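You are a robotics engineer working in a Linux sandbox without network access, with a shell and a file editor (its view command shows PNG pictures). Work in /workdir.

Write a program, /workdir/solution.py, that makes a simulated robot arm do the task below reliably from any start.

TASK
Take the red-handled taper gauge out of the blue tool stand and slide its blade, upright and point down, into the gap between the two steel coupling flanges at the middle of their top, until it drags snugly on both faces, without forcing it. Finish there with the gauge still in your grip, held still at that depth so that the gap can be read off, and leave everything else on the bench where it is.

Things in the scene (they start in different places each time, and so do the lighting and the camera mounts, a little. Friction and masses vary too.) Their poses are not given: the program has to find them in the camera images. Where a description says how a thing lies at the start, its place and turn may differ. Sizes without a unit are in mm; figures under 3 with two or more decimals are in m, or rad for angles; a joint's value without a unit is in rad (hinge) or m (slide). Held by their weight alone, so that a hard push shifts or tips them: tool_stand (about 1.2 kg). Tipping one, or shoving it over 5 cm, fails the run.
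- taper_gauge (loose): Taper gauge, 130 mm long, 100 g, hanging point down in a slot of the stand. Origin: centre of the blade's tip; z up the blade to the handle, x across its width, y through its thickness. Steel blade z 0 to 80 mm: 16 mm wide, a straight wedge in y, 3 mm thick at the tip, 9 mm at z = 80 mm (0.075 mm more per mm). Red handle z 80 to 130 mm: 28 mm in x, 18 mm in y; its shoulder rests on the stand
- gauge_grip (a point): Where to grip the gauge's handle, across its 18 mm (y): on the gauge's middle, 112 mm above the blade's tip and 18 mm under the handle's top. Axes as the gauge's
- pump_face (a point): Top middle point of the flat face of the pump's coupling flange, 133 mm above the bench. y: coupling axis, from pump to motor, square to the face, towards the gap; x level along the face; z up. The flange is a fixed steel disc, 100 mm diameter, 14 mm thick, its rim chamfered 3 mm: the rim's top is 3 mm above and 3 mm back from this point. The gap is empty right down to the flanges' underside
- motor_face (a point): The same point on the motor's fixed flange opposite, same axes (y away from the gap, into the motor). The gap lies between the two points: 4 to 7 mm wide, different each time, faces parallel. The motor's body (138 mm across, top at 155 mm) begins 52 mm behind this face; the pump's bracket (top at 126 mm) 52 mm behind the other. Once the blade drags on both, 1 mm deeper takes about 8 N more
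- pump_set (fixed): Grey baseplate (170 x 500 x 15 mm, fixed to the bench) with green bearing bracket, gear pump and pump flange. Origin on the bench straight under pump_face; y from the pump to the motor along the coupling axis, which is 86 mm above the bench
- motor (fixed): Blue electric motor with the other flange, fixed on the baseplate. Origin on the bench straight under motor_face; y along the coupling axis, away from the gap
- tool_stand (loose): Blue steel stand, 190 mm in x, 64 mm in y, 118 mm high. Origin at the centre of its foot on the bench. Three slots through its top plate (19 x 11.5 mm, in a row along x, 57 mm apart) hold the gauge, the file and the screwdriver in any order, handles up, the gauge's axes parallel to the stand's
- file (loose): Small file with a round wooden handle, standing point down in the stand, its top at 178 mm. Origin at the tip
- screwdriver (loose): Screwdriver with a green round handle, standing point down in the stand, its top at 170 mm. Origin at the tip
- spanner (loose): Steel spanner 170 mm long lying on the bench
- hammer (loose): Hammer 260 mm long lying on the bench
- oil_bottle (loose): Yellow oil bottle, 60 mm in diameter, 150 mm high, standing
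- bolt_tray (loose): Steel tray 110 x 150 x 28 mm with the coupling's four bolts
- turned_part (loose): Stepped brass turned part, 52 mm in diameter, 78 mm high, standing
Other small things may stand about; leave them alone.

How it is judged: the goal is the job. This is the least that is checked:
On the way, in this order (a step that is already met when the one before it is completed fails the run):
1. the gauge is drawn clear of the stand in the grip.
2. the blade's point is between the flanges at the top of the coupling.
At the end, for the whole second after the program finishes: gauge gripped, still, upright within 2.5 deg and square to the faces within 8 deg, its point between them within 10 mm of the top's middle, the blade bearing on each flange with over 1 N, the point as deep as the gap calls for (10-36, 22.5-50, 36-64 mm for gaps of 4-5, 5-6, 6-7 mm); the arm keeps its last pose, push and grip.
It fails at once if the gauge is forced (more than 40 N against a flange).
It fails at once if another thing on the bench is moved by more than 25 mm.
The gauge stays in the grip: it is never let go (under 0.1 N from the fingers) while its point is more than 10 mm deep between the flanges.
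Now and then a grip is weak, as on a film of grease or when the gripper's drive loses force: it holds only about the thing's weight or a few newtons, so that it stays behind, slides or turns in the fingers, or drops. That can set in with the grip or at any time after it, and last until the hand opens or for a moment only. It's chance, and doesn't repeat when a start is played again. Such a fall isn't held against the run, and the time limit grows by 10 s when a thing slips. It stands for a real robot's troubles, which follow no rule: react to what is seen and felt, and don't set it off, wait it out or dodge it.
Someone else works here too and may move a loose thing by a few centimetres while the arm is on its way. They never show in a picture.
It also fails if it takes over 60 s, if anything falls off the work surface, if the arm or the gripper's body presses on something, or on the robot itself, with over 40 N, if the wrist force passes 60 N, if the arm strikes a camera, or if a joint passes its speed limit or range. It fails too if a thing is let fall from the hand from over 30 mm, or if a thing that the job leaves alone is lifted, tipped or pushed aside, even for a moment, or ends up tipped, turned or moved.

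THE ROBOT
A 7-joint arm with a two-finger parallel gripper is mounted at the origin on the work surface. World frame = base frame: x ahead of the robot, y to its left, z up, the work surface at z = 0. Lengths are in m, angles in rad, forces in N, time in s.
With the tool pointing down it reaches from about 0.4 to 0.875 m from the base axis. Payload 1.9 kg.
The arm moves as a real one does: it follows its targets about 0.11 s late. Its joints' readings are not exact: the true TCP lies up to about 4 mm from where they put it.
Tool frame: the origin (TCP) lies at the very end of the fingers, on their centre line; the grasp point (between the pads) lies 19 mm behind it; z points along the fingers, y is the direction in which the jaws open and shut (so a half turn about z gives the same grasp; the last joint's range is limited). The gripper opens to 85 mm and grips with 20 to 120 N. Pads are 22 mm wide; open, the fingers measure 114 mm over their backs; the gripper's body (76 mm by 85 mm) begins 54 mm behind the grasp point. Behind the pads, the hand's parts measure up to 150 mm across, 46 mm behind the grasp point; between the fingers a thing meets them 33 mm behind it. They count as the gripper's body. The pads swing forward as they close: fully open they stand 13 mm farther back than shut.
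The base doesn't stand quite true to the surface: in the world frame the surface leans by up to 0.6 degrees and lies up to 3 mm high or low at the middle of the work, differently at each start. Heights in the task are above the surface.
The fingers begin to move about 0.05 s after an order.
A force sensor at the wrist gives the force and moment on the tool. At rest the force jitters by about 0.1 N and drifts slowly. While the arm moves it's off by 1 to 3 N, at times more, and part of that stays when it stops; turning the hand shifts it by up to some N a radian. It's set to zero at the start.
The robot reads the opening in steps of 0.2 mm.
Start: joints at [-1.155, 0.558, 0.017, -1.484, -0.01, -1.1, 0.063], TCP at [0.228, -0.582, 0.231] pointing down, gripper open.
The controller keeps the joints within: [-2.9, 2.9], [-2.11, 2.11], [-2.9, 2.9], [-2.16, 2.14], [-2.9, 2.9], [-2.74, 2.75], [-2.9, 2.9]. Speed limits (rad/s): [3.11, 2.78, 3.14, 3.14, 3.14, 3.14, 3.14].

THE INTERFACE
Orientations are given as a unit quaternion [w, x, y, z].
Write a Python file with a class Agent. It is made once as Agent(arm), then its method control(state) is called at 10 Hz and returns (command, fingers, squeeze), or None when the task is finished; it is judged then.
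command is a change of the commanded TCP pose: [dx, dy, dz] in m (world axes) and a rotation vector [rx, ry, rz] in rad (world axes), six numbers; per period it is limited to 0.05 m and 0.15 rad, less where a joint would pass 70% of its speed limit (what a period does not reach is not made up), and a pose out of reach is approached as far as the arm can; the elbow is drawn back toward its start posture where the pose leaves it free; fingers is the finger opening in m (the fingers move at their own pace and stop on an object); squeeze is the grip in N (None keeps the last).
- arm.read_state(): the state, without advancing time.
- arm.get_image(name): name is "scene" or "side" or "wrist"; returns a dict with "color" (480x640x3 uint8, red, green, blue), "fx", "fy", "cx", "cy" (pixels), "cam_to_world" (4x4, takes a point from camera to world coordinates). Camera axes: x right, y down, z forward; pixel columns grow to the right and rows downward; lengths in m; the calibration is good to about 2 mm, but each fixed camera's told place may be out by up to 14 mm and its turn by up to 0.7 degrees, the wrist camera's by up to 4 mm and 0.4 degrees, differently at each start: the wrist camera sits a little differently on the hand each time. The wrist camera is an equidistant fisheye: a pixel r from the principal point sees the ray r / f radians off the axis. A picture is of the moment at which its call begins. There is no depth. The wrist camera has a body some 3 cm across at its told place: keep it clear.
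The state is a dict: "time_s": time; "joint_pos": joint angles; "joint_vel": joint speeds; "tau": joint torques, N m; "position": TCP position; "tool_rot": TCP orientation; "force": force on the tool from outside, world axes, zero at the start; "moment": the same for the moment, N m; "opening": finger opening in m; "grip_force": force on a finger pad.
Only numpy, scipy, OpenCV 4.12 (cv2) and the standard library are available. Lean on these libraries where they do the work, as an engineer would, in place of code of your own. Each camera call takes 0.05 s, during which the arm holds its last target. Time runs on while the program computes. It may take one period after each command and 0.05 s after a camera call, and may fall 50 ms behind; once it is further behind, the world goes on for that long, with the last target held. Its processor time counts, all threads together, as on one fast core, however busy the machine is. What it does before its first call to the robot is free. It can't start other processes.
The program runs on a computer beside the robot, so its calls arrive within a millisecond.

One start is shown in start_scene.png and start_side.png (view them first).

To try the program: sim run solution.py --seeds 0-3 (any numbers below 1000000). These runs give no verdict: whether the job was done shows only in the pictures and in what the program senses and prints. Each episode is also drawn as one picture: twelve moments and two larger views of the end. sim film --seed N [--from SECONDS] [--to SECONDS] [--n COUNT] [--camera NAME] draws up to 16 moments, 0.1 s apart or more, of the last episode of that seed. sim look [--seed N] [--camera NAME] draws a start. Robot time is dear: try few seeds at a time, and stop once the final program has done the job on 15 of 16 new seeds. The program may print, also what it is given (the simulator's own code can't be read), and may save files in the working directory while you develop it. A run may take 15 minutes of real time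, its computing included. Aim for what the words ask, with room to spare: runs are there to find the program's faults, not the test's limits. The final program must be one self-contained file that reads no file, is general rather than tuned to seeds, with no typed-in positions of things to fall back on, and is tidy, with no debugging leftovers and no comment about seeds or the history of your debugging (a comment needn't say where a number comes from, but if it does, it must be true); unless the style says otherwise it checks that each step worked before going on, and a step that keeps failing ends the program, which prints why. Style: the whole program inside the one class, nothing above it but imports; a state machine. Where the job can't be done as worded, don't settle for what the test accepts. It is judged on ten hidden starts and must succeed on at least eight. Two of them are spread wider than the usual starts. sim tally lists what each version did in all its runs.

View /workdir/start_scene.png

View /workdir/start_side.png

```bash
cd /workdir; ls -la; sim --help; sim run --help; sim look --help; sim film --help; nproc; python3 -c "import numpy, scipy, cv2; print(numpy.__version__, scipy.__version__, cv2.__version__)"
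```

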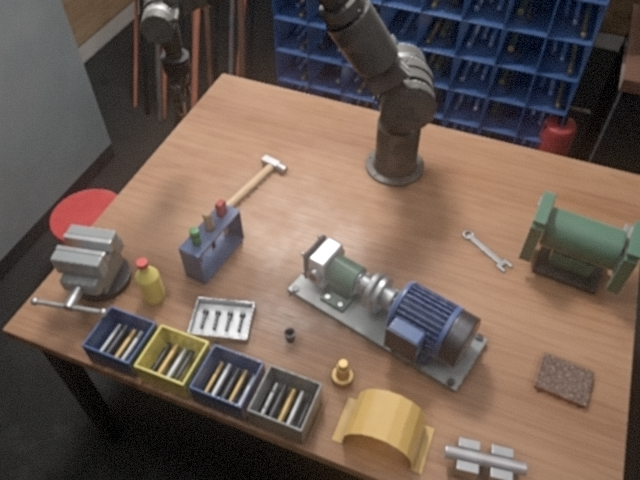

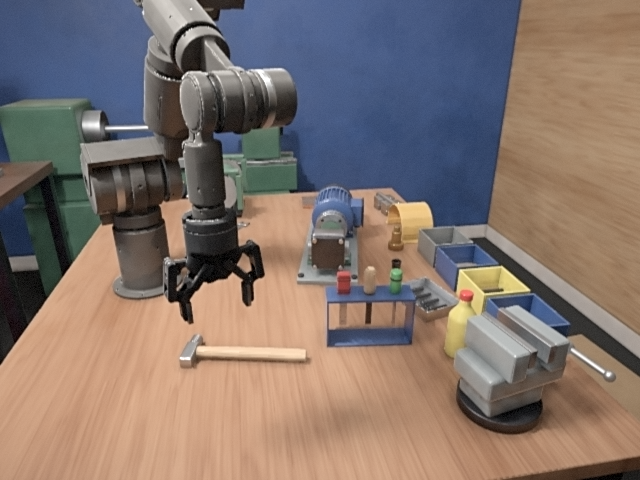

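```text
total 880
drwxr-xr-x  3 agent agent   4096 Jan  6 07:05 .
drwxr-xr-x 23 root  root    4096 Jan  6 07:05 ..
drwxr-xr-x  2 agent agent   4096 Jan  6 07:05 pics
-rw-r--r--  1 agent agent 472810 Jan  1  1970 start_scene.png
-rw-r--r--  1 agent agent 411377 Jan  1  1970 start_side.png
usage: sim [-h] {run,look,film,tally} ...

positional arguments:
  {run,look,film,tally}

options:
  -h, --help            show this help message and exit
usage: sim run [-h] [--seeds SEEDS] [--film] program

positional arguments:
  program

options:
  -h, --help     show this help message and exit
  --seeds SEEDS
  --film
usage: sim look [-h] [--seed SEED] [--camera CAMERA]

options:
  -h, --help       show this help message and exit
  --seed SEED
  --camera CAMERA
usage: sim film [-h] [--seed SEED] [--from START] [--to STOP] [--n N]
                [--camera CAMERA]

options:
  -h, --help       show this help message and exit
  --seed SEED
  --from START
  --to STOP
  --n N
  --camera CAMERA
4
2.3.5 1.16.1 4.12.0
```

```bash
cd /workdir; for s in 0 1 2 3 4 5; do sim look --seed $s; done; sim look --seed 0 --camera wrist; ls -la pics; sim tally
```

```text
picture: /workdir/pics/look_1.png
picture: /workdir/pics/look_2.png
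picture: /workdir/pics/look_3.png
picture: /workdir/pics/look_4.png
picture: /workdir/pics/look_5.png
picture: /workdir/pics/look_6.png
picture: /workdir/pics/look_7.png
total 3252
drwxr-xr-x 2 agent agent   4096 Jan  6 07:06 .
drwxr-xr-x 3 agent agent   4096 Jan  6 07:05 ..
-rw-r--r-- 1 agent agent 471468 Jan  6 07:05 look_1.png
-rw-r--r-- 1 agent agent 479249 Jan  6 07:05 look_2.png
-rw-r--r-- 1 agent agent 484085 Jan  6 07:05 look_3.png
-rw-r--r-- 1 agent agent 466797 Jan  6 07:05 look_4.png
-rw-r--r-- 1 agent agent 477653 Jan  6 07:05 look_5.png
-rw-r--r-- 1 agent agent 483236 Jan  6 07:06 look_6.png
-rw-r--r-- 1 agent agent 443529 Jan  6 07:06 look_7.png
no runs yet
```

```bash
cd /workdir; python3 -c "
import cv2,numpy as np
im=[cv2.imread(f'pics/look_{i}.png') for i in range(1,7)]
cv2.imwrite('m.png',np.vstack([np.hstack(im[:3]),np.hstack(im[3:])]))"
```

View /workdir/m.png

View /workdir/pics/look_7.png

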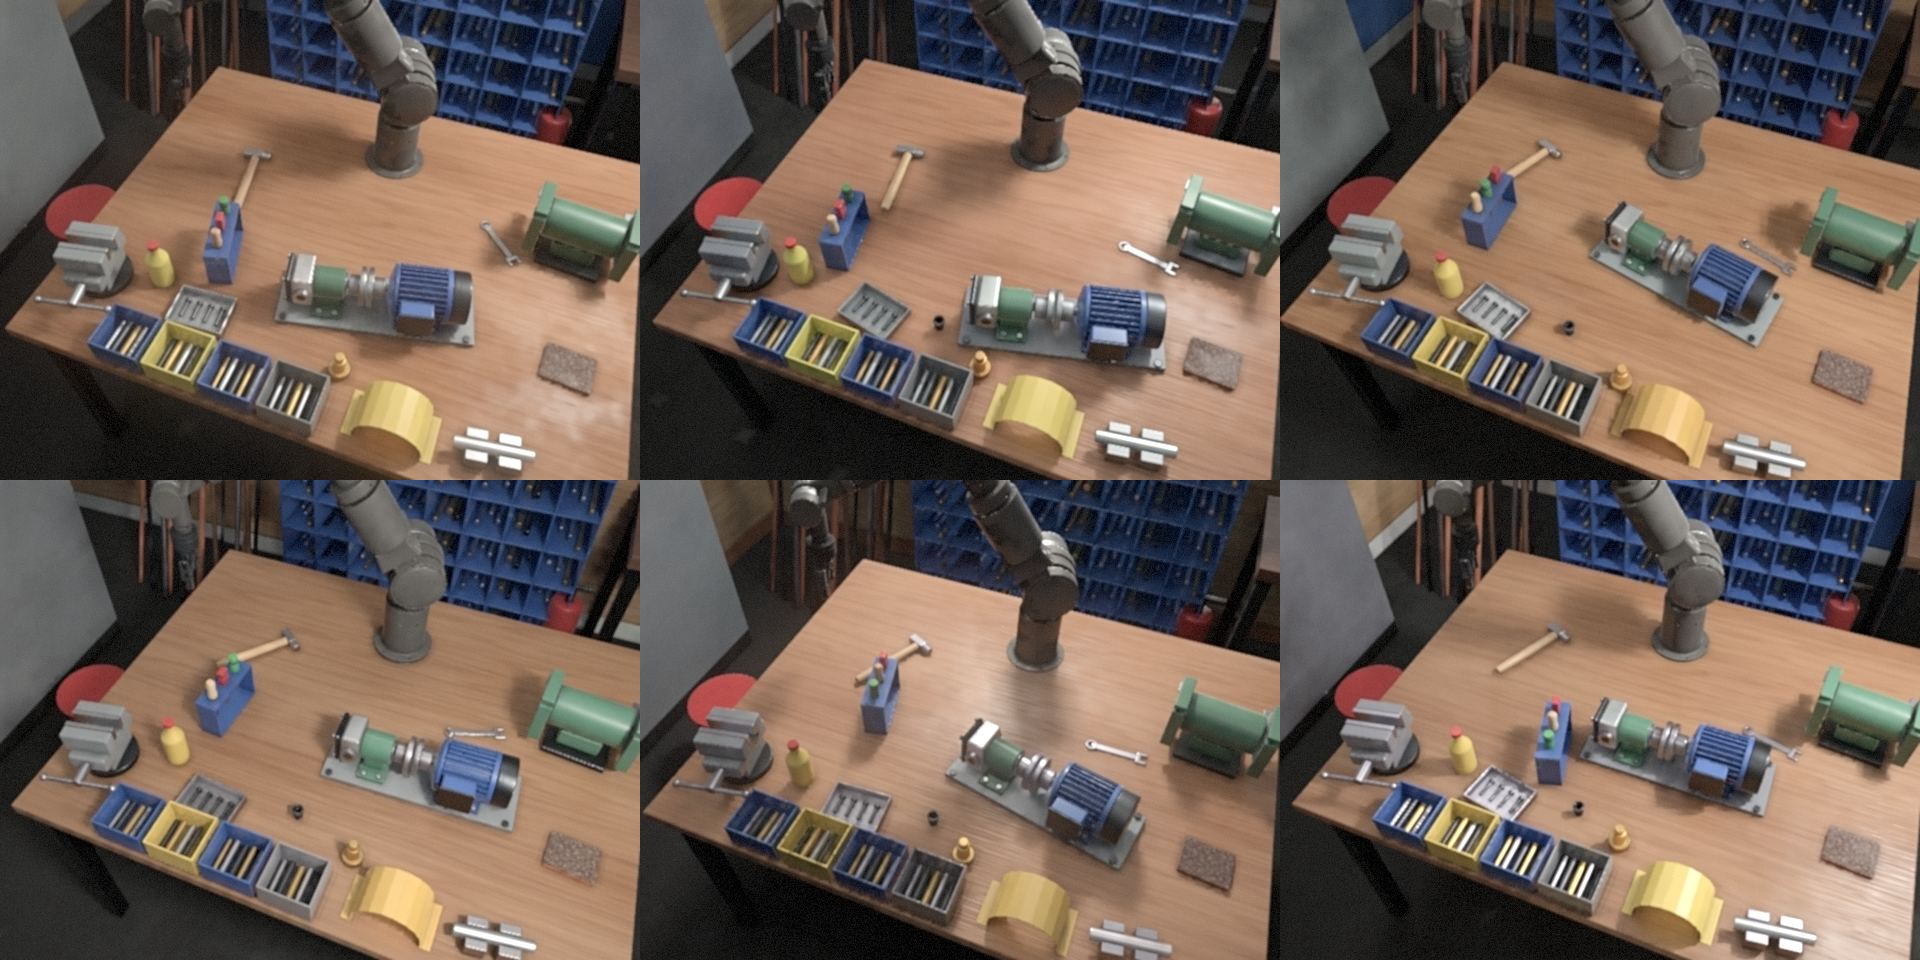

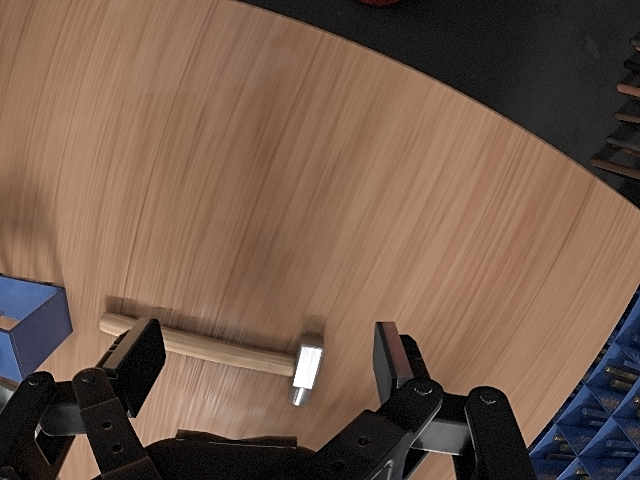

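```bash
cd /workdir; mkdir -p d; cat > p0.py <<'E'
import numpy as np, pickle, os, time
from scipy.spatial.transform import Rotation as R
class Agent:
    def __init__(s, arm): s.arm=arm
    def control(s, st):
        np.set_printoptions(precision=4, suppress=True)
        print(st)
        d={'st':st}
        for n in ('scene','side','wrist'):
            im=s.arm.get_image(n); d[n]=im
            print(n,{k:v for k,v in im.items() if k!='color'})
        q=st['tool_rot']; T=np.eye(4); T[:3,:3]=R.from_quat([*q[1:],q[0]]).as_matrix(); T[:3,3]=st['position']
        print(T); print(np.linalg.inv(T)@d['wrist']['cam_to_world'])
        pickle.dump(d,open(f'/workdir/d/start_{len(os.listdir("/workdir/d"))}.pkl','wb'))
        return None
E
sim run p0.py --seeds 0-1; ls d pics
```

```text
seed 0: ran (1.45 s)
  peaks (forces smoothed over 0.04 s; joint_speed as a share of its limit): {'wrist_N': 0.02, 'joint_speed': 0.0}
  printed:
    {'time_s': 0.0, 'joint_pos': array([-1.1548,  0.5589,  0.0174, -1.4848, -0.0102, -1.0996,  0.0626]), 'joint_vel': array([-0.0014, -0.0004, -0.0012, -0.0001,  0.0008,  0.0024,  0.0001]), 'tau': array([ -0.1765, -50.1996,  -2.4614,  15.0635,  -0.7266,   0.0262,
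             0.0109]), 'position': array([ 0.2276, -0.5817,  0.2304]), 'tool_rot': array([-0.0005,  0.8259, -0.5638, -0.0007]), 'force': array([0., 0., 0.]), 'moment': array([-0.0016, -0.001 , -0.0024]), 'grip_force': 0.0, 'opening': 0.085405}
    scene {'fx': 603.7885628975619, 'fy': 603.7885628975619, 'cx': 321.63193979087487, 'cy': 239.69417935373482, 'cam_to_world': array([[-0.3472,  0.721 , -0.5997,  1.416 ],
           [ 0.9376,  0.2792, -0.2071,  0.2636],
           [ 0.0181, -0.6342, -0.773 ,  1.3377],
           [ 0.    ,  0.    ,  0.    ,  1.    ]])}
    side {'fx': 463.1954888356171, 'fy': 463.1954888356171, 'cx': 320.54677778102206, 'cy': 237.0931571674231, 'cam_to_world': array([[ 0.9806, -0.0983,  0.1693,  0.2592],
           [-0.1947, -0.399 ,  0.896 , -1.2339],
           [-0.0205, -0.9116, -0.4105,  0.644 ],
           [ 0.    ,  0.    ,  0.    ,  1.    ]])}
    wrist {'fx': 390.55811176596444, 'fy': 390.55811176596444, 'cx': 319.21667511058416, 'cy': 240.9008705028131, 'cam_to_world': array([[-0.9315, -0.3446, -0.1166,  0.2361],
           [-0.3638,  0.8822,  0.2989, -0.6677],
           [-0.0001,  0.3209, -0.9471,  0.3726],
           [ 0.    ,  0.    ,  0.    ,  1.    ]])}
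    [[ 0.3642 -0.9313 -0.0006  0.2276]
     [-0.9313 -0.3642  0.0015 -0.5817]
     [-0.0016 -0.     -1.      0.2304]
     [ 0.      0.      0.      1.    ]]
    [[-0.0004 -0.9476 -0.3193  0.0829]
     [ 1.     -0.0004 -0.0002  0.0234]
     [ 0.0001 -0.3193  0.9476 -0.1423]
     [ 0.      0.      0.      1.    ]]
seed 1: ran (1.45 s)
  peaks (forces smoothed over 0.04 s; joint_speed as a share of its limit): {'wrist_N': 0.1, 'joint_speed': 0.0}
  printed:
    {'time_s': 0.0, 'joint_pos': array([-1.1548,  0.5589,  0.0174, -1.4848, -0.0102, -1.0996,  0.0626]), 'joint_vel': array([-0.0013, -0.0004,  0.0016,  0.0002,  0.0004,  0.0021,  0.0008]), 'tau': array([  0.3617, -77.1736,  -2.2835,  15.0547,  -0.6958,   0.026 ,
             0.0107]), 'position': array([ 0.2276, -0.5817,  0.2304]), 'tool_rot': array([-0.0005,  0.8259, -0.5638, -0.0007]), 'force': array([0., 0., 0.]), 'moment': array([ 0.0023, -0.0053,  0.0016]), 'grip_force': 0.0, 'opening': 0.085405}
    scene {'fx': 603.7885628975619, 'fy': 603.7885628975619, 'cx': 321.63193979087487, 'cy': 239.69417935373482, 'cam_to_world': array([[-0.3643,  0.7299, -0.5784,  1.4144],
           [ 0.9312,  0.2805, -0.2325,  0.2949],
           [-0.0075, -0.6233, -0.7819,  1.3181],
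           [ 0.    ,  0.    ,  0.    ,  1.    ]])}
    side {'fx': 463.1954888356171, 'fy': 463.1954888356171, 'cx': 320.54677778102206, 'cy': 237.0931571674231, 'cam_to_world': array([[ 0.9856, -0.0849,  0.1463,  0.2812],
           [-0.1683, -0.4015,  0.9003, -1.2333],
           [-0.0177, -0.9119, -0.41  ,  0.6468],
           [ 0.    ,  0.    ,  0.    ,  1.    ]])}
    wrist {'fx': 390.55811176596444, 'fy': 390.55811176596444, 'cx': 319.21667511058416, 'cy': 240.9008705028131, 'cam_to_world': array([[-0.9315, -0.3447, -0.1163,  0.236 ],
           [-0.3638,  0.8824,  0.2983, -0.6676],
           [-0.0002,  0.3202, -0.9473,  0.3731],
           [ 0.    ,  0.    ,  0.    ,  1.    ]])}
    [[ 0.3642 -0.9313 -0.0006  0.2276]
     [-0.9313 -0.3642  0.0015 -0.5817]
     [-0.0016 -0.     -1.      0.2304]
     [ 0.      0.      0.      1.    ]]
    [[-0.0005 -0.9479 -0.3187  0.0828]
     [ 1.     -0.0004 -0.0003  0.0234]
     [ 0.0001 -0.3187  0.9479 -0.1428]
     [ 0.      0.      0.      1.    ]]
2 run
d:
start_0.pkl
start_1.pkl

pics:
look_1.png
look_2.png
look_3.png
look_4.png
look_5.png
look_6.png
look_7.png
```

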